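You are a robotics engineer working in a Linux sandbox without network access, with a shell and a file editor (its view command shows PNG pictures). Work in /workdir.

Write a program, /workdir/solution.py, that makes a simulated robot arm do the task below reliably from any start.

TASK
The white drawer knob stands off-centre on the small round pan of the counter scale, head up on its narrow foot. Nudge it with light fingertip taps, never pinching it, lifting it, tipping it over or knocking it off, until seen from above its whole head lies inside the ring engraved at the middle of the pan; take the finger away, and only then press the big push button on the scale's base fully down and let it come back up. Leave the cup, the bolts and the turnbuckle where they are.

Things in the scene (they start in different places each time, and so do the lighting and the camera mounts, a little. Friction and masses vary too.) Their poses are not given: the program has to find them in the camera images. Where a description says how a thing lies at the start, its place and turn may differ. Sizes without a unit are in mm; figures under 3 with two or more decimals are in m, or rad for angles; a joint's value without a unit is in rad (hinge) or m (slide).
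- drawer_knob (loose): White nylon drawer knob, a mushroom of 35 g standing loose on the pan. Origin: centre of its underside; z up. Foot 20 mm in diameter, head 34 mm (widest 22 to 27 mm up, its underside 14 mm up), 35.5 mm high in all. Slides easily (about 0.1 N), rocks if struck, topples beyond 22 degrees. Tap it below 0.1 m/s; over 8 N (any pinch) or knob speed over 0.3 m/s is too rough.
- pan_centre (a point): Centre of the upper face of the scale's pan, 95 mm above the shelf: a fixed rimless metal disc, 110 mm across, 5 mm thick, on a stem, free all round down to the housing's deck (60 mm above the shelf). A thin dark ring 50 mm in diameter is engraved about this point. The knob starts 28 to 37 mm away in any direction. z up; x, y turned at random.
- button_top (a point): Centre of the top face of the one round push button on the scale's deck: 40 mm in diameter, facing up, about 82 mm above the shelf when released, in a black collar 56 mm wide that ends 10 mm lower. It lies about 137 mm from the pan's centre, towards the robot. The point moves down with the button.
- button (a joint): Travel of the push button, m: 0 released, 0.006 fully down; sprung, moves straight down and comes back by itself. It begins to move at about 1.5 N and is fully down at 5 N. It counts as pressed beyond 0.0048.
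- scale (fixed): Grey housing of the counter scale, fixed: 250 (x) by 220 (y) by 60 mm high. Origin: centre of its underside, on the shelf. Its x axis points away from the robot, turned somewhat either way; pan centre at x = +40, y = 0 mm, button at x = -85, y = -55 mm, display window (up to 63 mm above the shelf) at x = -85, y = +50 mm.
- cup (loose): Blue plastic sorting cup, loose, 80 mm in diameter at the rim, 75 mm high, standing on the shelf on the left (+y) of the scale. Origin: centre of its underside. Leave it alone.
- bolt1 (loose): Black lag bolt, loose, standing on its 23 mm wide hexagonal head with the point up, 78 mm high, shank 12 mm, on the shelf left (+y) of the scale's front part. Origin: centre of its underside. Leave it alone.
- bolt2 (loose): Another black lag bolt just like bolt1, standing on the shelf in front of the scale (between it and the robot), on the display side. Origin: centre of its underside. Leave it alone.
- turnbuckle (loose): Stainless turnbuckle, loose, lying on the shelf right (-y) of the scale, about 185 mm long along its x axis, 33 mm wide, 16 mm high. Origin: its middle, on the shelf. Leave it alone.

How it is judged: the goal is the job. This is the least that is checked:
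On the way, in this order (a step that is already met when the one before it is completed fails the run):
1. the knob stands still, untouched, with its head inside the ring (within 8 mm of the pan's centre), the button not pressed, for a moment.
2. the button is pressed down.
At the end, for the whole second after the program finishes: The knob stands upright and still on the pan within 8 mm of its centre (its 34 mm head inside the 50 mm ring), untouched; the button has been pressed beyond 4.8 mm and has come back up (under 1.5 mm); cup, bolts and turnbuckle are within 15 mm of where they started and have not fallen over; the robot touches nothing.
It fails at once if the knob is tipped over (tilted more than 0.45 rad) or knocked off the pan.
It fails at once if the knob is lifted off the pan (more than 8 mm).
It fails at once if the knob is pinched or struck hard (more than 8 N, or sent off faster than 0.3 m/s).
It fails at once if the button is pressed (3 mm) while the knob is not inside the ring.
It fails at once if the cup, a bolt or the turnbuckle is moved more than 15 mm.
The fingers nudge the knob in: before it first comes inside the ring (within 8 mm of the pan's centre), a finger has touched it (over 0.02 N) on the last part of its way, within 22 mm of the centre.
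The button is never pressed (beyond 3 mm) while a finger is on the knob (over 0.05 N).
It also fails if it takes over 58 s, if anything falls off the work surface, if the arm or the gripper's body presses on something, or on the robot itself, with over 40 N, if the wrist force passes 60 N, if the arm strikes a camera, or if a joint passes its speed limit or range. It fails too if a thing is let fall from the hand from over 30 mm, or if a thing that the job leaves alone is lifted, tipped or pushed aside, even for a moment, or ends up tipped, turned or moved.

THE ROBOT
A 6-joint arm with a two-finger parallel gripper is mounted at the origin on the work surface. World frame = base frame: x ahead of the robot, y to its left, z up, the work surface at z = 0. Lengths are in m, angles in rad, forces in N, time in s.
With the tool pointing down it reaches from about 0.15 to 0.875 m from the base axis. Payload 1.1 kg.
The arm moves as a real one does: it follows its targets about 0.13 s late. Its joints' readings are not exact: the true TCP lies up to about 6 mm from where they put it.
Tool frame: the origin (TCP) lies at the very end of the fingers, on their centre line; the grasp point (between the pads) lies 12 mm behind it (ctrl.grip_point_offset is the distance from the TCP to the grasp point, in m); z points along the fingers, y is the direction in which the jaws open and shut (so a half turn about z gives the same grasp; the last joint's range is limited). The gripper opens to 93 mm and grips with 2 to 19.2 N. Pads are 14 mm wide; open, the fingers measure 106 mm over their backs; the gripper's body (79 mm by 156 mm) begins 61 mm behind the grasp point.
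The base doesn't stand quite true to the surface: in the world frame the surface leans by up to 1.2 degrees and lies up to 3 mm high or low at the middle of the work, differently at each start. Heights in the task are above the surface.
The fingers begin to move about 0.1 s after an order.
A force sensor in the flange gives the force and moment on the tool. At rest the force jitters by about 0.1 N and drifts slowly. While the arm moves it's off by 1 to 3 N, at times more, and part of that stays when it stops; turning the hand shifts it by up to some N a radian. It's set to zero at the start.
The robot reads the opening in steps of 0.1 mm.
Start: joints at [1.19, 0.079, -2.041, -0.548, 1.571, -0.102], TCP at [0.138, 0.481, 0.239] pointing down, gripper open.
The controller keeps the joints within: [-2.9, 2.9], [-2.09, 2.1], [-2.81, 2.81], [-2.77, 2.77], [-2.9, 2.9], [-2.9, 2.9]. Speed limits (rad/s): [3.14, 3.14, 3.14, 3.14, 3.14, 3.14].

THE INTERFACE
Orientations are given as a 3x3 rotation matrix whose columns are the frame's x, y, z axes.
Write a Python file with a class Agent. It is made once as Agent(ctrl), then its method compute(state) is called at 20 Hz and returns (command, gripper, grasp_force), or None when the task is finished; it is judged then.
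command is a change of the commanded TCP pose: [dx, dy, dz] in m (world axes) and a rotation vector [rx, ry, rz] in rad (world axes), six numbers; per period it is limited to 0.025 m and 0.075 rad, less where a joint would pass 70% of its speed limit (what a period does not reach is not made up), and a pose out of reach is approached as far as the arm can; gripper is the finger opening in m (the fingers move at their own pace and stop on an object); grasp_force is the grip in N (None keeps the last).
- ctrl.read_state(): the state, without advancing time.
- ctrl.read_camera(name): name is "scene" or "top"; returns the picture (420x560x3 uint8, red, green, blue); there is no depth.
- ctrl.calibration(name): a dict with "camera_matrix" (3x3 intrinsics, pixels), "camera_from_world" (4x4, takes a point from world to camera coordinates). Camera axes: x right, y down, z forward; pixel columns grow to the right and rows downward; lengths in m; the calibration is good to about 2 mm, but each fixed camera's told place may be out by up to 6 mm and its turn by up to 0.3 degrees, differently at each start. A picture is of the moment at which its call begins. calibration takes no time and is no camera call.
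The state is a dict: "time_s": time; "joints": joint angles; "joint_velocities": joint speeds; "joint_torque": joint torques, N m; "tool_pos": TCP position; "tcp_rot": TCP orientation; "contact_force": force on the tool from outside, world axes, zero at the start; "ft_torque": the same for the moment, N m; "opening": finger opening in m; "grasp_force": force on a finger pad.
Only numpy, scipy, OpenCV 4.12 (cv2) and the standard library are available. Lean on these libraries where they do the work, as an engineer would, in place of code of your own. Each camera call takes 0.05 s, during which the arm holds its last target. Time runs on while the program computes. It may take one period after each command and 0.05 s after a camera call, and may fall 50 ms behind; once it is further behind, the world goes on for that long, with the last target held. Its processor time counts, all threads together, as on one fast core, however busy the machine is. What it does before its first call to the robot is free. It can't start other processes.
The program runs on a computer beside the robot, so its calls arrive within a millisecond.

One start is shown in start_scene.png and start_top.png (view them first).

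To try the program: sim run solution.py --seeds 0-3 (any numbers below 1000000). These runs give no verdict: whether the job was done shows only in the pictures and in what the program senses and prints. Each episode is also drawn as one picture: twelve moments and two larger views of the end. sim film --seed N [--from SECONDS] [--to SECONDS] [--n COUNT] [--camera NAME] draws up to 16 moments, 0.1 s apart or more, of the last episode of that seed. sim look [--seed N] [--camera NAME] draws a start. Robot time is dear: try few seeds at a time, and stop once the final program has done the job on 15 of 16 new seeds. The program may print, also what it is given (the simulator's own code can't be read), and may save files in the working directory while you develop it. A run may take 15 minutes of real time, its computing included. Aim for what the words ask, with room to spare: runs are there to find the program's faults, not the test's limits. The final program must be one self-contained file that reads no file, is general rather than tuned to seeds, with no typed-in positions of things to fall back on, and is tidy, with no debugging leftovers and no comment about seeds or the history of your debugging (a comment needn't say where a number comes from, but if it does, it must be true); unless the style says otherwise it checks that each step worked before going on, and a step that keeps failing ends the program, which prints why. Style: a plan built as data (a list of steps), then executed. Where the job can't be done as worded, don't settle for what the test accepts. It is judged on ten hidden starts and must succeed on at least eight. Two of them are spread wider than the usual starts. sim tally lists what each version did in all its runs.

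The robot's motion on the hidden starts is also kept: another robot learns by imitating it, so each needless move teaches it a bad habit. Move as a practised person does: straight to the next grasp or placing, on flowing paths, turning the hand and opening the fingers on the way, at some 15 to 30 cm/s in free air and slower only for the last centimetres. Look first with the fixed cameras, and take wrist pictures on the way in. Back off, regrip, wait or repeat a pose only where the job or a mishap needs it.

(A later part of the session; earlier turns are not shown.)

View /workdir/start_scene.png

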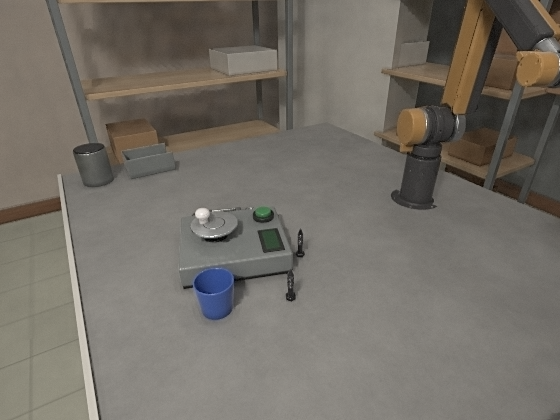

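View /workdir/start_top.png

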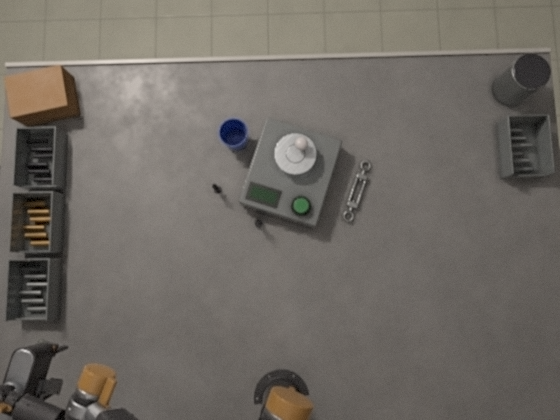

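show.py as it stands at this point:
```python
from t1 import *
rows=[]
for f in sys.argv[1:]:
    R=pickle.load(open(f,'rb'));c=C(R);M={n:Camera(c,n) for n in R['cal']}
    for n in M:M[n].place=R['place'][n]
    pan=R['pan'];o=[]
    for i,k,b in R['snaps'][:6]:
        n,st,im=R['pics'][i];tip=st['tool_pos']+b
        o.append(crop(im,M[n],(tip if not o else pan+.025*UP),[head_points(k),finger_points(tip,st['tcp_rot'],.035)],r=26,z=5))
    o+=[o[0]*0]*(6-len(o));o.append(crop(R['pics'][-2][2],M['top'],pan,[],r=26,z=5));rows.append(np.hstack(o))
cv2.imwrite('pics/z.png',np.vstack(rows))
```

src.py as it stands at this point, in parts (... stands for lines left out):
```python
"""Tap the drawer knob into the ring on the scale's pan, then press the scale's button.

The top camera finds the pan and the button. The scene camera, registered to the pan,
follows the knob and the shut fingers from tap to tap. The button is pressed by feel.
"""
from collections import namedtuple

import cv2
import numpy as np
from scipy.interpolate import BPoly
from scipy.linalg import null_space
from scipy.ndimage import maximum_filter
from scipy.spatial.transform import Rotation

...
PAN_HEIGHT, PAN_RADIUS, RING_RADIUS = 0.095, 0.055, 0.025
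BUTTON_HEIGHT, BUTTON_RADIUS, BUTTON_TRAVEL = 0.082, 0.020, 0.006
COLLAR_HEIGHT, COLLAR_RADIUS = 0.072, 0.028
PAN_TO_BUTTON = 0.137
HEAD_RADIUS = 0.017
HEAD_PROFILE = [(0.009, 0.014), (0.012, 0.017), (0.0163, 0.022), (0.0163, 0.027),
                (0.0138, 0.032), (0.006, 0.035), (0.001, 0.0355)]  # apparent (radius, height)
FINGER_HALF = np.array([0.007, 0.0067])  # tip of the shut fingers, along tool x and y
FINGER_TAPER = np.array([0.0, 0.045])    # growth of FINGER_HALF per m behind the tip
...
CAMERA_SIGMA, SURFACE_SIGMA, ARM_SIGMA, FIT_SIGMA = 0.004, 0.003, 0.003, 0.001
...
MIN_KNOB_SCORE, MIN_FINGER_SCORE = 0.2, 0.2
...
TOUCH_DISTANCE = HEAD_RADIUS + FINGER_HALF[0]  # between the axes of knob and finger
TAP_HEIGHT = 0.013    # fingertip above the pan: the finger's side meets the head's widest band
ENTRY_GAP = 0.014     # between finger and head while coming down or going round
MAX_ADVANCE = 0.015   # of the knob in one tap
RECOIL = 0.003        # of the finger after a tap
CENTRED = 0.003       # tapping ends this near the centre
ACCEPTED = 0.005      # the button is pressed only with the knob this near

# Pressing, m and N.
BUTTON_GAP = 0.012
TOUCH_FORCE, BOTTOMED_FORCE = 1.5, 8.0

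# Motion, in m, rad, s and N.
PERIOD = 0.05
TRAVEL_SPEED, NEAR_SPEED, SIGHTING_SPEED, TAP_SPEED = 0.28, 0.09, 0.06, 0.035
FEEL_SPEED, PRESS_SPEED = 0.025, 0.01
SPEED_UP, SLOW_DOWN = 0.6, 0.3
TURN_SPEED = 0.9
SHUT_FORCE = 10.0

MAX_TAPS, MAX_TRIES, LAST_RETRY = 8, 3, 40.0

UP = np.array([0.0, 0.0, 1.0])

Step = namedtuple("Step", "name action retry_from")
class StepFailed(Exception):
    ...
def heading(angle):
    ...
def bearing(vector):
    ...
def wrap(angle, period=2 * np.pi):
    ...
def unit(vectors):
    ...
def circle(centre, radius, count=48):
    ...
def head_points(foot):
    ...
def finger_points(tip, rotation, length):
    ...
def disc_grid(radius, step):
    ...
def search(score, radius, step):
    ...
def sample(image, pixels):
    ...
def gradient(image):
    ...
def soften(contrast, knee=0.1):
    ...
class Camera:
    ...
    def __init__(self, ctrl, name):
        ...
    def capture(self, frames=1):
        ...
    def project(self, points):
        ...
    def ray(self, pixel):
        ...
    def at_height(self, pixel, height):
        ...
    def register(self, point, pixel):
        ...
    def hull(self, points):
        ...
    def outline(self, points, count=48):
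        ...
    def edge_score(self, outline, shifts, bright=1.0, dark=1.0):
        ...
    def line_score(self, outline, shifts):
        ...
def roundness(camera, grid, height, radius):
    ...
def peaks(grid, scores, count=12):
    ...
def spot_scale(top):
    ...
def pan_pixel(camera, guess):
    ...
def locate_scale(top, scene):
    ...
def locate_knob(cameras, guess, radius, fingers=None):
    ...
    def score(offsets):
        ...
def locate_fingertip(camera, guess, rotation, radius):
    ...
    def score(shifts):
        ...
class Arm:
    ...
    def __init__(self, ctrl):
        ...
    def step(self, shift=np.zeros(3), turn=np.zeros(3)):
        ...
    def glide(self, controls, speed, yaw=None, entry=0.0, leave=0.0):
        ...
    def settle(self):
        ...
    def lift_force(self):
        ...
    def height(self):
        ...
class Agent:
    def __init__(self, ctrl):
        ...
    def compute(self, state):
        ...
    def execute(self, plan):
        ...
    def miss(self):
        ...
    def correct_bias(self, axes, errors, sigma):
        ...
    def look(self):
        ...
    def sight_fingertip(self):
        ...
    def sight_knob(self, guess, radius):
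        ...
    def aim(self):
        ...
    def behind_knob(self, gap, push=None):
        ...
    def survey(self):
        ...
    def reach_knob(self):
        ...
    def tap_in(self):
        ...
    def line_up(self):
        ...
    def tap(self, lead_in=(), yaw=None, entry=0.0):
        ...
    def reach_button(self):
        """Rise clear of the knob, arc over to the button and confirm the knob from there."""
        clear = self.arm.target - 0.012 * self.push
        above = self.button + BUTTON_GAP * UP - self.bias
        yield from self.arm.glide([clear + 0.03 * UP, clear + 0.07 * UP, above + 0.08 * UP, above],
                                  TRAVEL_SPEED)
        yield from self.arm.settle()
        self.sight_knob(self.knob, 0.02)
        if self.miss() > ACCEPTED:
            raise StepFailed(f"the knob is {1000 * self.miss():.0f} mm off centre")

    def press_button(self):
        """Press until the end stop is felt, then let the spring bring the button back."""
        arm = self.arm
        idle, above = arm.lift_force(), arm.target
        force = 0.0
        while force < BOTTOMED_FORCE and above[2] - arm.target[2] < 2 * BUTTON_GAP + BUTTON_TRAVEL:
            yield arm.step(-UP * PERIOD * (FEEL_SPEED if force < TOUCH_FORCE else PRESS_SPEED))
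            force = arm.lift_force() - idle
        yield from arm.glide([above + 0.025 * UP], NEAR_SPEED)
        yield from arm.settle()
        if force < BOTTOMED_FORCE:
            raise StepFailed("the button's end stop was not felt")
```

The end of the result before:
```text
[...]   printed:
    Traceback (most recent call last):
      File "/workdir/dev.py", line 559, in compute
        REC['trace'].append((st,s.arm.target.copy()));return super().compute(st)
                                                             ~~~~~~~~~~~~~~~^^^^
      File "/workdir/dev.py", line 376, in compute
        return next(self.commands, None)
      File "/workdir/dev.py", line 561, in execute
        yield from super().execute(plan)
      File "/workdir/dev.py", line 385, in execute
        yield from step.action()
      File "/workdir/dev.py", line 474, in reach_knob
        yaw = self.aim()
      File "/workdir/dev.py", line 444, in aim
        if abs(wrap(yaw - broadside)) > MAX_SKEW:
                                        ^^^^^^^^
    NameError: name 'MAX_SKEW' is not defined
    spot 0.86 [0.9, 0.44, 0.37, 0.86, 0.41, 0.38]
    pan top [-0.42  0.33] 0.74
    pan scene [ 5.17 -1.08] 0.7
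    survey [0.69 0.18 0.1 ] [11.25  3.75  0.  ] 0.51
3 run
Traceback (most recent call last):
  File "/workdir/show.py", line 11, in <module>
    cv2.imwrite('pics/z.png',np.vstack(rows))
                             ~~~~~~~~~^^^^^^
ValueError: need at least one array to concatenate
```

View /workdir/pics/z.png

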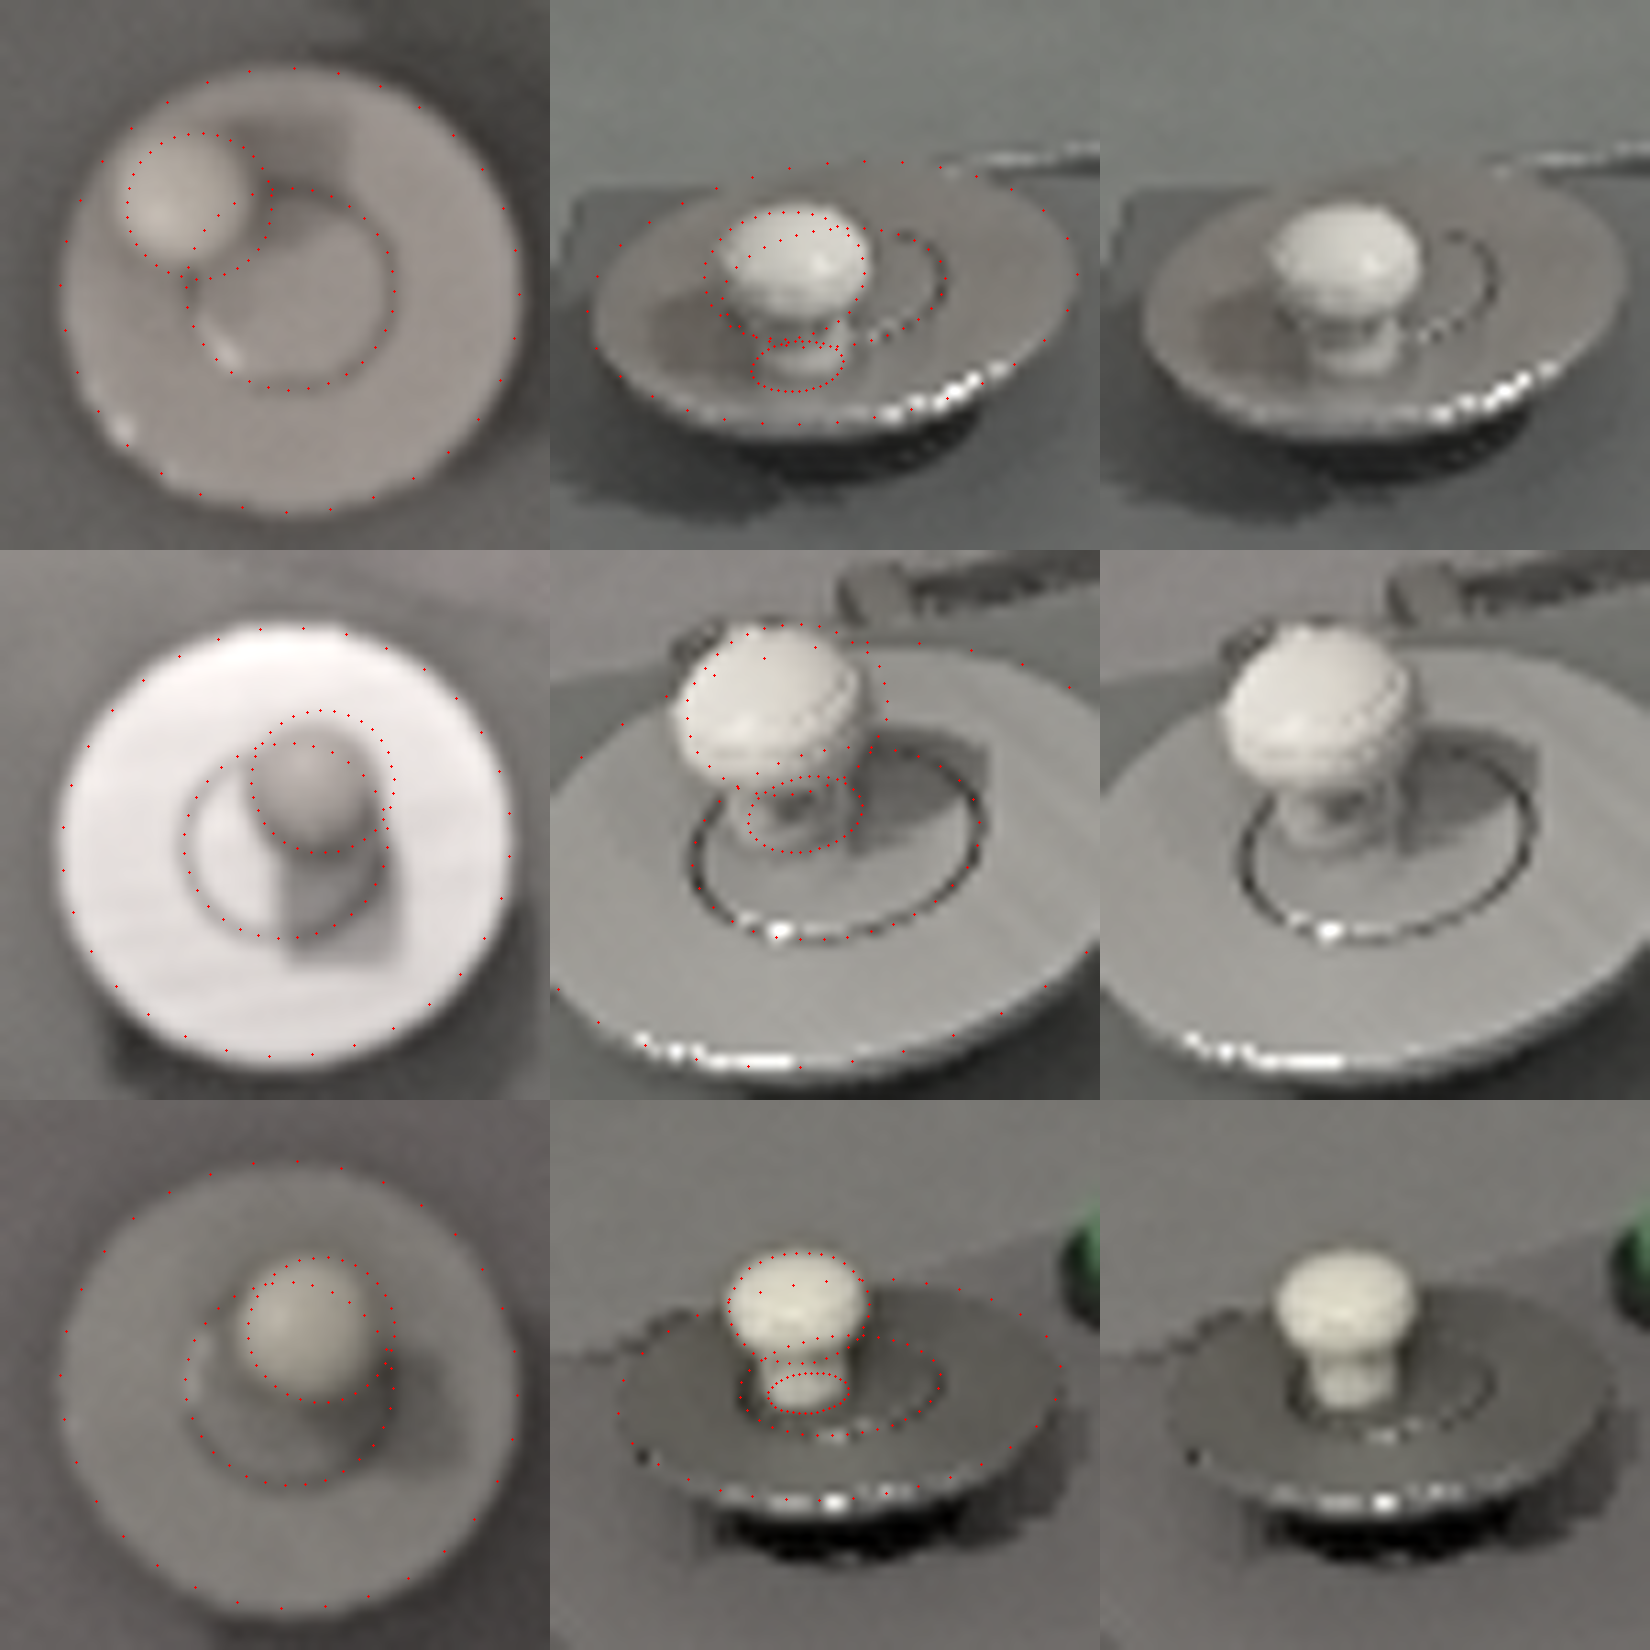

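```bash
cd /workdir; sed -i 's/^TURN_SPEED = 0.9/TURN_SPEED = 0.9\nMAX_SKEW = 1.05  # of the hand from facing the scene camera broadside/' src.py; cat > go.sh <<'E'
cat src.py devtail.py > dev.py; sim run dev.py --seeds $1 | tee log | grep -v -e '  spot' -e 'pan top'; cat log >> alllog; python3 show.py $(grep -o 'data/r.*pkl' log)
E
sh go.sh 0; python3 - <<'E'
import pickle,glob,numpy as np
np.set_printoptions(precision=1,suppress=True,linewidth=200)
R=pickle.load(open(sorted(glob.glob('data/r*'))[-1],'rb'))
for st,t in R['trace']:
    if 2.8<st['time_s']<R['end']:print('%.2f'%st['time_s'],(st['tool_pos']-R['pan'])*1e3,(t-st['tool_pos'])*1e3,st['contact_force'])
E
```

View /workdir/pics/z.png

```text
seed 0: ran (14.35 s)
  peaks (forces smoothed over 0.04 s; joint_speed as a share of its limit): {'wrist_N': 18.88, 'joint_speed': 0.25}
  printed:
    pan scene [ 3.25 -2.75] 0.57
    survey [ 0.66 -0.1   0.1 ] [14.25 26.    0.  ] 0.47
    finger [-1.17 -1.75] 0.69
    knob [ 8.62 17.    0.  ] 0.62
    tap 5.3 dir -119.0 adv,moved,side,doubt [14.82 10.6  -0.61  3.94] [ 1.28 -2.86  3.13]
    knob [ 4.06 10.75  0.  ] 0.6
    tap 6.2 dir -117.0 adv,moved,side,doubt [ 9.53  7.64 -1.24  1.41] [2.16 0.87 5.28]
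    knob [ 0.29 -0.14  0.  ] 0.5
    tap 7.15 dir -111.0 adv,moved,side,doubt [11.38 11.52  0.32  1.06] [2.36 1.77 5.79]
    knob [-0.21 -0.14  0.  ] 0.56
    Done: knob 0.3 mm from the centre, button pressed and released.
    AUDIT t=10.8 [0.54 0.61] [-0.46 -0.64]
    data/r88729849.pkl
seed 0 drawn, picture: /workdir/pics/film_13_0.png
1 run
2.85 [-55.7 142.1 100. ] [ 24.8 -22.9  -7.3] [ 1.2 -1.4  0.8]
2.90 [-45.9 132.8  98. ] [ 23.8 -21.9  -7.5] [ 1.5 -1.1  0.5]
2.95 [-36.4 123.8  95.8] [ 22.5 -20.6  -7.6] [ 1.5 -0.   0.8]
3.00 [-27.4 115.2  93.5] [ 21.2 -19.2  -7.8] [-0.1 -2.4  0.5]
3.05 [-19.  107.1  91.2] [ 19.8 -17.8  -7.9] [ 0.8 -1.5  1.1]
3.10 [-11.1  99.5  88.8] [ 18.4 -16.4  -8.1] [1.9 1.1 0.6]
3.15 [-3.7 92.5 86.3] [ 17.  -15.   -8.4] [ 1.3 -0.  -0.6]
3.20 [ 3.1 86.  83.7] [ 15.5 -13.5  -8.7] [ 0.3 -0.9 -0.2]
3.25 [ 9.3 80.1 81. ] [ 13.9 -12.   -9.2] [ 1.1 -0.7  0.5]
3.30 [14.9 74.8 78.1] [ 12.2 -10.3  -9.8] [ 1.  -0.8 -0.6]
3.35 [19.8 70.1 75. ] [ 10.2  -8.4 -10.5] [ 0.5 -1.8  0.4]
3.40 [23.8 66.2 71.5] [  7.9  -6.2 -11.2] [ 0.2 -0.9  0.7]
3.45 [27.2 63.2 67.5] [  5.3  -3.8 -11.2] [ 0.6 -0.4  1.1]
3.50 [29.5 61.2 63.2] [  3.   -1.8 -10.2] [ 1.6  0.1 -0.7]
3.60 [31.3 59.7 55.5] [ 1.2 -0.3 -5.9] [ 0.2 -0.3 -1.5]
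3.65 [31.9 59.6 53.4] [ 0.4  0.1 -8. ] [ 0.5 -0.2 -0.6]
3.70 [32.9 59.5 51.8] [ -0.7   0.6 -10.5] [ 0.9 -0.4  0.5]
3.75 [33.3 59.4 49. ] [ -1.4   1.  -11.9] [ 0.9 -0.1 -0.2]
3.80 [33.1 59.5 45.1] [ -1.4   1.3 -12.1] [ 1.3 -0.7  0.7]
3.85 [32.7 59.6 40.6] [ -1.1   1.5 -11.7] [ 1.4 -0.6  0.4]
3.90 [32.2 59.9 36. ] [ -0.9   1.3 -11.3] [ 1.1 -0.8 -0.9]
3.95 [31.9 60.2 31.5] [ -0.8   1.  -11. ] [ 0.7  0.2 -0.4]
4.00 [31.6 60.5 27.2] [ -0.9   0.5 -10.5] [-0.1  0.5 -0.1]
4.05 [31.3 60.8 22.9] [-0.9 -0.2 -9.4] [ 1.  -0.1  0. ]
4.10 [30.9 60.8 19. ] [-1.  -0.9 -7.9] [ 1.1 -0.8 -0.1]
4.15 [30.5 60.9 15.4] [-1.2 -2.2 -5.6] [ 1.  -0.6 -0.3]
4.20 [30.  60.9 12.6] [-1.5 -3.7 -2.8] [ 1.4 -0.3  0.3]
4.25 [29.4 60.4 10.9] [-1.7 -4.6 -1. ] [ 1.3 -0.5  0.1]
4.30 [28.8 59.2 10.1] [-1.9 -4.9 -0.2] [ 1.3 -0.2  0.1]
4.35 [28.1 57.6  9.4] [-2.  -4.9  0.5] [ 0.9 -0.7 -0.8]
4.40 [27.1 56.   8.7] [-1.9 -4.7  1.2] [ 0.2  0.1 -0.3]
4.45 [26.3 54.3  8.5] [-1.8 -4.5  1.4] [ 1.3  0.3 -0.8]
4.50 [25.5 52.6  8.7] [-1.9 -4.3  1.2] [ 1.2 -0.1 -0.3]
4.55 [24.8 51.   9.1] [-2.  -4.1  0.8] [ 1.4  0.5 -0.4]
4.60 [24.1 49.4  9.4] [-2.  -4.   0.5] [ 1.3  0.2 -0.2]
4.65 [23.3 47.9  9.6] [-2.1 -3.9  0.2] [ 1.1 -0.1 -0.5]
4.70 [22.5 46.4  9.8] [-2.1 -3.9  0.1] [ 0.7 -0.4  0.1]
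4.75 [21.7 44.9  9.9] [-2.1 -3.9 -0. ] [ 0.8 -0.7  0.2]
4.80 [20.9 43.4 10. ] [-2.1 -3.9 -0.1] [ 0.8 -0.1 -0.7]
4.85 [20.1 41.9 10. ] [-2.  -3.8 -0.1] [ 1.1 -0.6 -0.6]
4.90 [19.3 40.5 10. ] [-1.7 -3.3 -0.2] [ 1.2 -0.2 -0.2]
4.95 [18.6 39.1 10.1] [-1.2 -2.2 -0.2] [ 1.2  0.2 -0.5]
5.00 [18.  38.1 10.1] [-0.6 -1.2 -0.2] [ 1.  -0.3 -0.3]
5.05 [17.7 37.4 10.1] [-0.3 -0.5 -0.3] [ 0.8 -0.2 -0.2]
5.10 [17.6 37.2 10.1] [ 0.1  0.2 -0.3] [ 0.8 -0.2 -0.4]
5.15 [17.6 37.2 10.1] [ 0.7  1.4 -0.3] [ 0.8  0.  -0.3]
5.20 [17.5 37.2 10.1] [ 1.1  2.1 -0.3] [ 0.7 -0.1 -0.4]
5.25 [17.6 37.4 10.1] [ 1.2  2.1 -0.3] [ 0.6 -1.  -0.2]
5.35 [18.3 38.4 10.8] [ 0.5  1.3 -1.5] [1.  0.2 0.2]
5.40 [18.6 38.8 11. ] [-0.4  0.2 -2.9] [ 0.7  0.2 -0.5]
5.45 [18.5 39.  10.6] [-1.1 -1.4 -2.7] [ 0.7 -0.2 -0.1]
5.50 [18.7 39.  10.3] [-2.1 -2.9 -2.5] [ 0.6 -0.5 -0.3]
5.55 [18.5 38.7  9.9] [-2.6 -4.1 -2.1] [1.  0.1 0.6]
5.60 [17.7 37.8  9.1] [-2.6 -4.7 -1.4] [0.5 0.  0.1]
5.65 [16.8 36.5  8.3] [-2.4 -4.8 -0.5] [0.3 0.1 0.4]
5.70 [15.8 34.9  7.4] [-2.2 -4.7  0.3] [ 0.9 -0.3  0.1]
5.75 [14.8 33.3  6.8] [-1.6 -4.   1. ] [ 1.2 -0.4  0.2]
5.80 [14.  31.8  6.6] [-1.  -2.7  1.1] [ 1.   0.1 -0.2]
5.85 [13.5 30.6  6.8] [-0.5 -1.5  0.9] [ 1.  -0.  -0.5]
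5.90 [13.2 29.8  7.1] [-0.2 -0.8  0.6] [ 0.9 -0.5  0.1]
5.95 [13.1 29.4  7.3] [-0.1 -0.4  0.4] [ 1.4 -0.2 -0.2]
6.00 [13.1 29.3  7.5] [0.1 0.2 0.2] [ 1.3  0.1 -0. ]
6.05 [13.1 29.3  7.6] [0.7 1.4 0.1] [ 0.8 -0.  -0.1]
6.10 [13.1 29.3  7.6] [1.1 2.1 0.1] [ 0.9  0.4 -0.2]
6.15 [13.2 29.6  7.6] [1.2 2.1 0.1] [ 0.9 -0.1 -0.3]
6.25 [13.7 30.6  8.1] [ 0.2  1.5 -0.4] [ 0.6 -0.3 -0.2]
6.30 [13.9 31.   8.2] [-1.3  1.9 -0.7] [ 0.5 -0.5 -0.3]
6.35 [13.9 31.5  8.1] [-2.7  0.9 -0.9] [ 1.  -0.1  0.4]
6.40 [13.2 32.   7.8] [-3.  -1.  -0.6] [ 0.8 -0.2 -0.5]
6.45 [12.2 32.2  7.5] [-2.6 -2.6 -0.3] [ 0.6  0.1 -0.3]
6.50 [11.2 32.1  7.3] [-2.2 -4.1 -0.1] [-0.1 -0.1 -0.4]
6.55 [10.4 31.3  7.3] [-2.  -4.8 -0.1] [-0.2 -0.6 -0.4]
6.60 [ 9.6 29.9  7.4] [-1.9 -5.  -0.2] [ 0.3 -0.4 -0.3]
6.65 [ 9.  28.3  7.4] [-1.8 -4.9 -0.2] [ 1.2  0.  -0.4]
6.70 [ 8.3 26.6  7.4] [-1.7 -4.6 -0.2] [1.7 0.3 0.2]
6.75 [ 7.7 24.9  7.4] [-1.4 -3.8 -0.2] [0.4 0.1 0. ]
6.80 [ 7.1 23.3  7.4] [-1.  -2.6 -0.2] [-0.2 -0.  -0.4]
6.85 [ 6.7 22.1  7.4] [-0.5 -1.4 -0.2] [0.9 0.1 0.1]
6.90 [ 6.5 21.4  7.5] [-0.3 -0.7 -0.2] [-0.1  0.2  0.7]
6.95 [ 6.3 21.1  7.5] [ 0.   0.2 -0.2] [0.1 0.4 0.2]
7.00 [ 6.3 21.1  7.5] [ 0.5  1.4 -0.2] [ 0.1  0.8 -0.1]
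7.05 [ 6.3 21.1  7.5] [ 0.8  2.2 -0.2] [ 0.2  0.2 -0.1]
7.10 [ 6.4 21.3  7.5] [ 0.9  2.3 -0.2] [0.1 0.5 0.1]
7.20 [ 6.5 22.5  7.5] [0.8 1.3 0.4] [ 0.1  0.5 -0.3]
7.25 [ 6.7 22.9  7.6] [0.9 1.6 2.3] [ 0.2  0.3 -0.7]
7.30 [ 6.7 23.4  7.8] [1.2 2.2 5.5] [ 0.4 -0.2 -0.7]
7.35 [ 6.8 24.2  8.8] [1.4 2.8 9.4] [ 0.8 -0.2 -0.2]
7.40 [ 7.  25.2 11.3] [ 0.7  3.1 13.1] [0.2 0.  0. ]
7.45 [ 7.1 26.4 15.5] [-1.5  2.9 16.4] [ 0.2  0.7 -1. ]
7.50 [ 6.8 27.7 21.2] [-6.   1.8 18.6] [ 0.4  0.4 -0.3]
7.55 [ 5.7 28.6 28.8] [-12.9   0.1  18.1] [ 1.9  0.7 -0.7]
7.60 [ 2.5 29.2 36.8] [-20.4  -2.2  15.5] [ 1.3  0.4 -0.9]
7.65 [-3.7 29.5 44.2] [-27.   -4.9  11.6] [ 0.1 -0.3 -0.3]
7.70 [-12.6  28.7  50.3] [-31.4  -6.8   7. ] [ 0.8  1.1 -0.8]
7.75 [-23.8  27.   54.7] [-33.2  -7.7   2.5] [-0.5  0.5  0.9]
7.80 [-35.9  24.6  57.6] [-33.3  -7.9  -1.7] [0.9 1.1 0.6]
7.85 [-48.3  21.9  58.8] [-32.1  -7.7  -5.2] [1.3 0.3 0.8]
7.90 [-60.5  19.3  58.4] [-30.3  -7.3  -8.1] [0.3 1.5 1.3]
7.95 [-72.1  16.7  56.8] [-28.1  -6.8 -10.3] [-0.6  0.5  1. ]
8.00 [-82.9  14.3  54.1] [-25.7  -6.3 -12.2] [-1.  -0.4  0.2]
8.05 [-92.7  12.1  50.6] [-23.1  -5.7 -13.6] [-0.2  0.8 -0.9]
8.10 [-101.6   10.1   46.5] [-20.4  -5.1 -14.8] [0.3 0.2 0.7]
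8.15 [-109.4    8.4   41.8] [-17.6  -4.5 -15.6] [-1.2 -0.9 -0.1]
8.20 [-116.1    6.9   36.7] [-14.8  -3.8 -16. ] [-1.   0.5  0.5]
8.25 [-121.7    5.6   31.7] [-12.1  -3.2 -16.3] [ 0.3 -0.9  0.1]
8.30 [-126.1    4.5   27.1] [ -9.8  -2.6 -16.6] [ 0.7 -0.5  0.2]
8.35 [-129.5    3.7   22.1] [ -7.7  -2.1 -16.1] [-0.8 -1.3  0.7]
8.40 [-132.1    3.2   17.1] [ -5.9  -1.7 -15. ] [-0.1 -0.3  0.8]
8.45 [-134.     2.8   12.4] [ -4.5  -1.4 -13.4] [-0.8 -0.   0.4]
8.50 [-135.3    2.5    8. ] [ -3.3  -1.2 -11.5] [ 0.3  0.3 -0.1]
8.55 [-136.3    2.3    3.9] [-2.4 -0.9 -9.2] [ 0.3 -0.2 -0.4]
8.60 [-137.1    2.1    0.4] [-1.6 -0.8 -6.5] [ 0.5 -0.7 -0.8]
8.65 [-137.6    2.    -2.3] [-1.1 -0.7 -4.5] [ 0.1 -1.3 -0.8]
8.70 [-138.     1.9   -4.1] [-0.8 -0.6 -2.7] [ 0.2 -0.4  0. ]
8.75 [-138.1    1.8   -5.2] [-0.6 -0.5 -1.6] [ 0.7  0.2 -0.2]
8.80 [-138.2    1.7   -5.7] [-0.5 -0.4 -1.1] [ 0.6  0.1 -0.2]
8.85 [-138.2    1.6   -5.9] [-0.5 -0.3 -0.9] [ 0.3  0.2 -0.2]
8.90 [-138.3    1.5   -5.9] [-0.5 -0.2 -0.8] [ 0.2  0.1 -0.2]
9.00 [-138.4    1.5   -6.1] [-0.4 -0.2 -1.9] [ 0.2 -0.1  0.1]
9.05 [-138.3    1.4   -6.3] [-0.4 -0.1 -2.9] [-0.1 -0.4  0.1]
9.10 [-138.3    1.4   -7. ] [-0.4 -0.1 -3.5] [-0.1 -0.   0.1]
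9.15 [-138.4    1.4   -8.2] [-0.3 -0.1 -3.6] [0.5 0.  0.3]
9.20 [-138.5    1.4   -9.5] [-0.2 -0.1 -3.5] [ 0.4 -0.5 -0. ]
9.25 [-138.6    1.5  -10.9] [-0.1 -0.2 -3.4] [ 0.1 -0.1  0.4]
9.30 [-138.6    1.5  -12.2] [-0.1 -0.2 -3.3] [ 0.3 -0.3 -0.1]
9.35 [-138.7    1.5  -13.5] [-0.1 -0.2 -3.3] [ 0.9  0.  -0.1]
9.40 [-138.7    1.5  -14.8] [-0.  -0.2 -3.2] [-0.1 -0.1  0.3]
9.45 [-138.7    1.5  -16. ] [-0.1 -0.2 -3.3] [0.1 0.  0.2]
9.50 [-138.6    1.5  -17.2] [-0.1 -0.2 -3.3] [-1.   0.3  1.6]
9.55 [-138.6    1.5  -18.4] [-0.1 -0.2 -2.7] [-1.1  0.4  2. ]
9.60 [-138.6    1.5  -19.4] [-0.1 -0.2 -2.1] [-1.1  0.2  3.4]
9.65 [-138.6    1.5  -20.2] [-0.1 -0.2 -1.8] [-1.7  0.1  3.5]
9.70 [-138.6    1.5  -20.8] [-0.1 -0.2 -1.8] [-2.2  0.5  3.6]
9.75 [-138.6    1.5  -21.3] [-0.1 -0.2 -1.7] [-2.6  0.3  3.9]
9.80 [-138.6    1.5  -21.8] [-0.1 -0.2 -1.7] [-2.7  0.9  4.2]
9.85 [-138.6    1.5  -22.3] [-0.1 -0.2 -1.7] [-2.6  1.   5. ]
9.90 [-138.6    1.5  -22.8] [-0.1 -0.2 -1.7] [-3.4  1.3  4.9]
9.95 [-138.5    1.5  -23. ] [-0.2 -0.2 -2. ] [-8.4  2.5 13.2]
10.00 [-138.4    1.5  -23.1] [-0.3 -0.2 -1.3] [-10.5   2.8  15.7]
10.05 [-138.5    1.5  -23.1] [-0.3 -0.2  0.7] [-10.7   2.8  15.9]
10.10 [-138.5    1.5  -23.1] [-0.2 -0.2  4. ] [-9.1  2.4 14.4]
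10.15 [-138.7    1.5  -22.6] [ 0.  -0.2  7.7] [1.1 0.5 3.7]
10.20 [-138.7    1.5  -20.7] [ 0.  -0.2 10.1] [1.2 0.  2.4]
10.25 [-138.8    1.5  -17.7] [ 0.1 -0.2 11.3] [ 0.6 -0.3  1.5]
10.30 [-139.7    1.8  -14.5] [ 1.  -0.5 12.4] [ 0.4 -0.5 -0.1]
10.35 [-140.2    1.9  -10.6] [ 1.4 -0.6 12.7] [ 0.  -1.  -1.1]
10.40 [-139.9    1.9   -6. ] [ 1.2 -0.6 12.3] [-0.2  0.7 -0.1]
10.45 [-139.5    1.7   -1.2] [ 0.8 -0.4 11.1] [-0.1  0.9 -0.9]
10.50 [-139.2    1.7    3.4] [ 0.5 -0.4  9.5] [ 0.4 -0.3  0.6]
10.55 [-138.9    1.6    7.6] [ 0.2 -0.3  7.7] [ 0.6 -0.1  0.4]
10.60 [-138.8    1.5   11.1] [ 0.  -0.2  5.8] [ 0.8 -0.4  0.2]
10.65 [-138.7    1.5   13.9] [-0.1 -0.2  4. ] [ 0.8 -0.6  0.5]
10.70 [-138.6    1.5   15.9] [-0.1 -0.2  2.3] [ 1.  -0.2  0.6]
```

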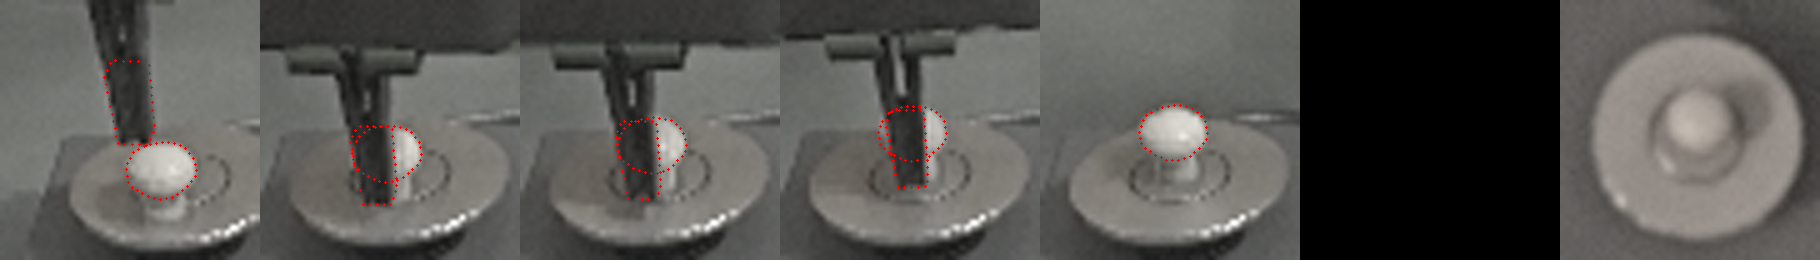

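```bash
cd /workdir; python3 - <<'E'
s=open('src.py').read()
i=s.index("        idle, above = arm.lift_force()")
s=s[:i]+'''        idle, above = arm.lift_force(), arm.target
        floor = above[2] - 2 * BUTTON_GAP - BUTTON_TRAVEL
        force = 0.0
        while force < BOTTOMED_FORCE and arm.target[2] > floor:
            yield arm.step(-UP * PERIOD * (FEEL_SPEED if force < TOUCH_FORCE else PRESS_SPEED))
            force = arm.lift_force() - idle
        bottom, spring = arm.height(), []
        for command in chain(arm.glide([arm.target + 0.01 * UP], FEEL_SPEED, leave=FEEL_SPEED),
                             arm.glide([above + 0.015 * UP], NEAR_SPEED, entry=FEEL_SPEED)):
            yield command
            if 0.3 < (arm.height() - bottom) / BUTTON_TRAVEL < 0.95:
                spring.append(arm.lift_force() - idle)
        yield from arm.settle()
        LOG('press', force, np.array(spring), 'z error', 1e3 * (bottom + BUTTON_TRAVEL + self.bias[2] - self.button[2]))
        if force < BOTTOMED_FORCE:
            raise StepFailed("the button's end stop was not felt")
        if not spring or np.mean(spring) < SPRING_FORCE:
            raise StepFailed("the button did not follow the finger back up")
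'''
s=s.replace("TOUCH_FORCE, BOTTOMED_FORCE = 1.5, 8.0","SPRING_FORCE, TOUCH_FORCE, BOTTOMED_FORCE = 0.7, 1.5, 8.0").replace("0.025, 0.01\n","0.025, 0.008\n")
s=s.replace("import namedtuple\n","import namedtuple\nfrom itertools import chain\n")
s=s.replace("[clear + 0.03 * UP, clear + 0.07 * UP, above + 0.08 * UP, above]","[clear + 0.04 * UP, clear + 0.085 * UP, above + 0.07 * UP, above]")
open('src.py','w').write(s)
E
sh go.sh 1-6
```

View /workdir/pics/z.png

```text
seed 1: ran (19.1 s, 0.05 s of it while the program computed)
  peaks (forces smoothed over 0.04 s; joint_speed as a share of its limit): {'wrist_N': 1.13, 'joint_speed': 0.26}
  printed:
    pan scene [-4.    1.67] 0.68
    survey [0.61 0.04 0.09] [9.5 9.5 0. ] 0.47
    finger [ 0.75 -0.33] 0.7
    Retrying after 'tap the knob in': the arm does not reach its target.
    knob [9.5  8.25 0.  ] 0.51
    finger [ 0.   -0.17] 0.7
    Retrying after 'tap the knob in': the arm does not reach its target.
    knob [9.25 8.5  0.  ] 0.54
    finger [0. 0.] 0.71
    knob [9.37 9.83 0.  ] 0.63
    tap 13.55 dir -137.0 adv,moved,side,doubt [ 7.64 -0.99 -0.9   3.46] [-1.49  0.1   0.54]
    Giving up at 'tap the knob in': the arm does not reach its target.
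    AUDIT t=15.1 [7.87 8.08] [8.87 7.83]
    data/r13767846.pkl
seed 2: ran (13.85 s, 0.05 s of it while the program computed)
  peaks (forces smoothed over 0.04 s; joint_speed as a share of its limit): {'wrist_N': 14.52, 'joint_speed': 0.31}
  printed:
    pan scene [ 5.17 -1.08] 0.7
    survey [0.69 0.18 0.1 ] [11.25  3.75  0.  ] 0.51
    finger [-1.  1.] 0.56
    knob [7.23 2.66 0.  ] 0.65
    tap 4.85 dir -162.0 adv,moved,side,doubt [ 9.77  4.16 -0.24  2.04] [ 2.05  0.49 -0.91]
    knob [2.22 0.67 0.  ] 0.62
    tap 5.7 dir -160.0 adv,moved,side,doubt [7.19 5.38 0.14 1.25] [4.16 5.7  3.52]
    knob [1.97 0.92 0.  ] 0.64
    press 9.35 [3.46 2.75 1.6 ] z error 2.1
    Done: knob 2.2 mm from the centre, button pressed and released.
    AUDIT t=9.7 [2.72 0.17] [1.97 0.92]
    data/r13767048.pkl
seed 3: ran (26.65 s, 0.05 s of it while the program computed)
  peaks (forces smoothed over 0.04 s; joint_speed as a share of its limit): {'wrist_N': 16.3, 'joint_speed': 0.37}
  printed:
    pan scene [0.92 1.25] 0.6
    survey [ 0.55 -0.16  0.09] [ 8.5  -1.25  0.  ] 0.54
    finger [-1.83 -2.17] 0.67
    knob [ 1.33 -2.05  0.  ] 0.62
    tap 5.7 dir 172.0 adv,moved,side,doubt [8.26 6.98 1.83 1.17] [ 2.66 -3.97  4.84]
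    Retrying after 'move to the button': the arm does not reach its target.
    knob [ 1.5  -1.75  0.  ] 0.62
    finger [ 0.08 -0.08] 0.69
    knob [ 0.45 -1.48  0.  ] 0.61
    tap 12.25 dir 131.0 adv,moved,side,doubt [2.   0.89 0.62 2.28] [ 3.22 -2.93  5.48]
    Retrying after 'move to the button': the arm does not reach its target.
    knob [ 0.5 -0.5  0. ] 0.61
    finger [ 0.75 -0.08] 0.69
    knob [-0.66  1.16  0.  ] 0.61
    tap 18.75 dir 135.0 adv,moved,side,doubt [ 2.    2.   -0.35  1.96] [ 4.22 -3.45  5.9 ]
    knob [-0.91  1.91  0.  ] 0.63
    press 9.47 [3.46 2.4  1.77] z error -1.01
    Done: knob 2.1 mm from the centre, button pressed and released.
    AUDIT t=23.4 [-0.91  2.16] [-0.91  1.91]
    data/r13771934.pkl
seed 4: ran (26.45 s, 0.05 s of it while the program computed)
  peaks (forces smoothed over 0.04 s; joint_speed as a share of its limit): {'wrist_N': 1.13, 'joint_speed': 0.45}
  printed:
    pan scene [-1.67 -0.33] 0.78
    survey [0.64 0.02 0.1 ] [-23.75  -7.     0.  ] 0.4
    finger [ 0.42 -2.42] 0.78
    knob [-12.62  -3.25   0.  ] 0.22
    tap 4.9 dir 16.0 adv,moved,side,doubt [12.38 11.73  0.45  2.7 ] [-2.31 -2.22  4.34]
    knob [-4.76 -1.63  0.  ] 0.23
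    tap 5.85 dir 14.0 adv,moved,side,doubt [12.51  8.02 -0.39  1.26] [-2.64 -2.87  3.97]
    Retrying after 'tap the knob in': the arm does not reach its target.
    knob [2.5  3.75 0.  ] 0.37
    finger [-0.25  0.33] 0.77
    knob [2.28 1.18 0.  ] 0.44
    tap 11.15 dir -124.0 adv,moved,side,doubt [3.09 2.26 1.25 1.71] [-3.74 -5.5   2.15]
    Retrying after 'move to the button': the arm does not reach its target.
    knob [2.  2.5 0. ] 0.33
    finger [-0.33  0.17] 0.76
    Retrying after 'tap the knob in': the arm does not reach its target.
    knob [1.75 3.25 0.  ] 0.38
    finger [-0.08  0.17] 0.78
    Giving up at 'tap the knob in': the arm does not reach its target.
    AUDIT t=22.4 [2.75 2.  ] [1.75 2.  ]
    data/r13772702.pkl
seed 5: ran (26.41 s, 0.06 s of it while the program computed)
  peaks (forces smoothed over 0.04 s; joint_speed as a share of its limit): {'wrist_N': 1.18, 'joint_speed': 0.28}
  printed:
    pan scene [-2.42  0.42] 0.83
    survey [ 0.68 -0.06  0.09] [ 19.25 -21.75   0.  ] 0.51
    finger [-1.5 -2.5] 0.72
    knob [ 8.38 -8.62  0.  ] 0.62
    tap 6.01 dir 132.0 adv,moved,side,doubt [14.52 17.04 -0.56  2.75] [ 1.81 -3.63  4.76]
    knob [ 0.85 -0.11  0.  ] 0.58
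    tap 6.91 dir 134.0 adv,moved,side,doubt [11.52 11.35 -0.53  1.25] [ 2.07 -0.81  6.22]
    Retrying after 'move to the button': the arm does not reach its target.
    knob [0.5 0.  0. ] 0.59
    finger [-0.17  0.08] 0.73
    knob [-1.25  0.    0.  ] 0.61
    tap 13.86 dir 180.0 adv,moved,side,doubt [2.   1.75 0.   0.84] [ 2.27 -0.75  6.2 ]
    Retrying after 'move to the button': the arm does not reach its target.
    knob [-1.75  0.25  0.  ] 0.61
    finger [-0.08  0.  ] 0.72
    knob [-0.27 -0.53  0.  ] 0.6
    tap 20.31 dir -8.0 adv,moved,side,doubt [ 2.    1.58 -0.57  0.55] [ 2.38 -0.68  6.25]
    Giving up at 'move to the button': the arm does not reach its target.
    AUDIT t=22.7 [-0.02  1.22] [ 0.23 -0.03]
    data/r13783118.pkl
seed 6: ran (19.0 s)
  peaks (forces smoothed over 0.04 s; joint_speed as a share of its limit): {'wrist_N': 15.67, 'joint_speed': 0.23}
  printed:
    pan scene [-2.33  0.58] 0.79
    survey [ 0.63 -0.09  0.09] [-11.75 -22.     0.  ] 0.41
    finger [-1.67 -1.83] 0.77
    knob [-4.12 -8.25  0.  ] 0.28
    tap 5.3 dir 62.0 adv,moved,side,doubt [12.47 15.72 -0.25  4.22] [ 2.6  -3.42  3.91]
    knob [-0.38 -2.25  0.  ] 0.26
    tap 6.15 dir 63.0 adv,moved,side,doubt [ 8.38  7.04 -0.67  1.42] [ 3.47 -0.62  5.28]
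    knob [ 0.62 -5.    0.  ] 0.32
    Retrying after 'move to the button': the knob is 5 mm off centre.
    knob [-0.5  -2.75  0.  ] 0.41
    finger [ 0.   -0.08] 0.78
    knob [-0.52 -2.87  0.  ] 0.29
    tap 11.75 dir 80.0 adv,moved,side,doubt [ 2.67 -0.12  0.    1.06] [ 3.28 -1.23  5.09]
    knob [-0.77 -2.12  0.  ] 0.36
    press 9.81 [3.48 3.1  1.68] z error 4.02
    Done: knob 2.3 mm from the centre, button pressed and released.
    AUDIT t=15.4 [-0.27 -0.87] [-1.52 -2.12]
    data/r13781172.pkl
seed 1 drawn, picture: /workdir/pics/film_19_1.png
seed 2 drawn, picture: /workdir/pics/film_19_2.png
seed 3 drawn, picture: /workdir/pics/film_19_3.png
seed 4 drawn, picture: /workdir/pics/film_19_4.png
seed 5 drawn, picture: /workdir/pics/film_19_5.png
seed 6 drawn, picture: /workdir/pics/film_19_6.png
6 run
```

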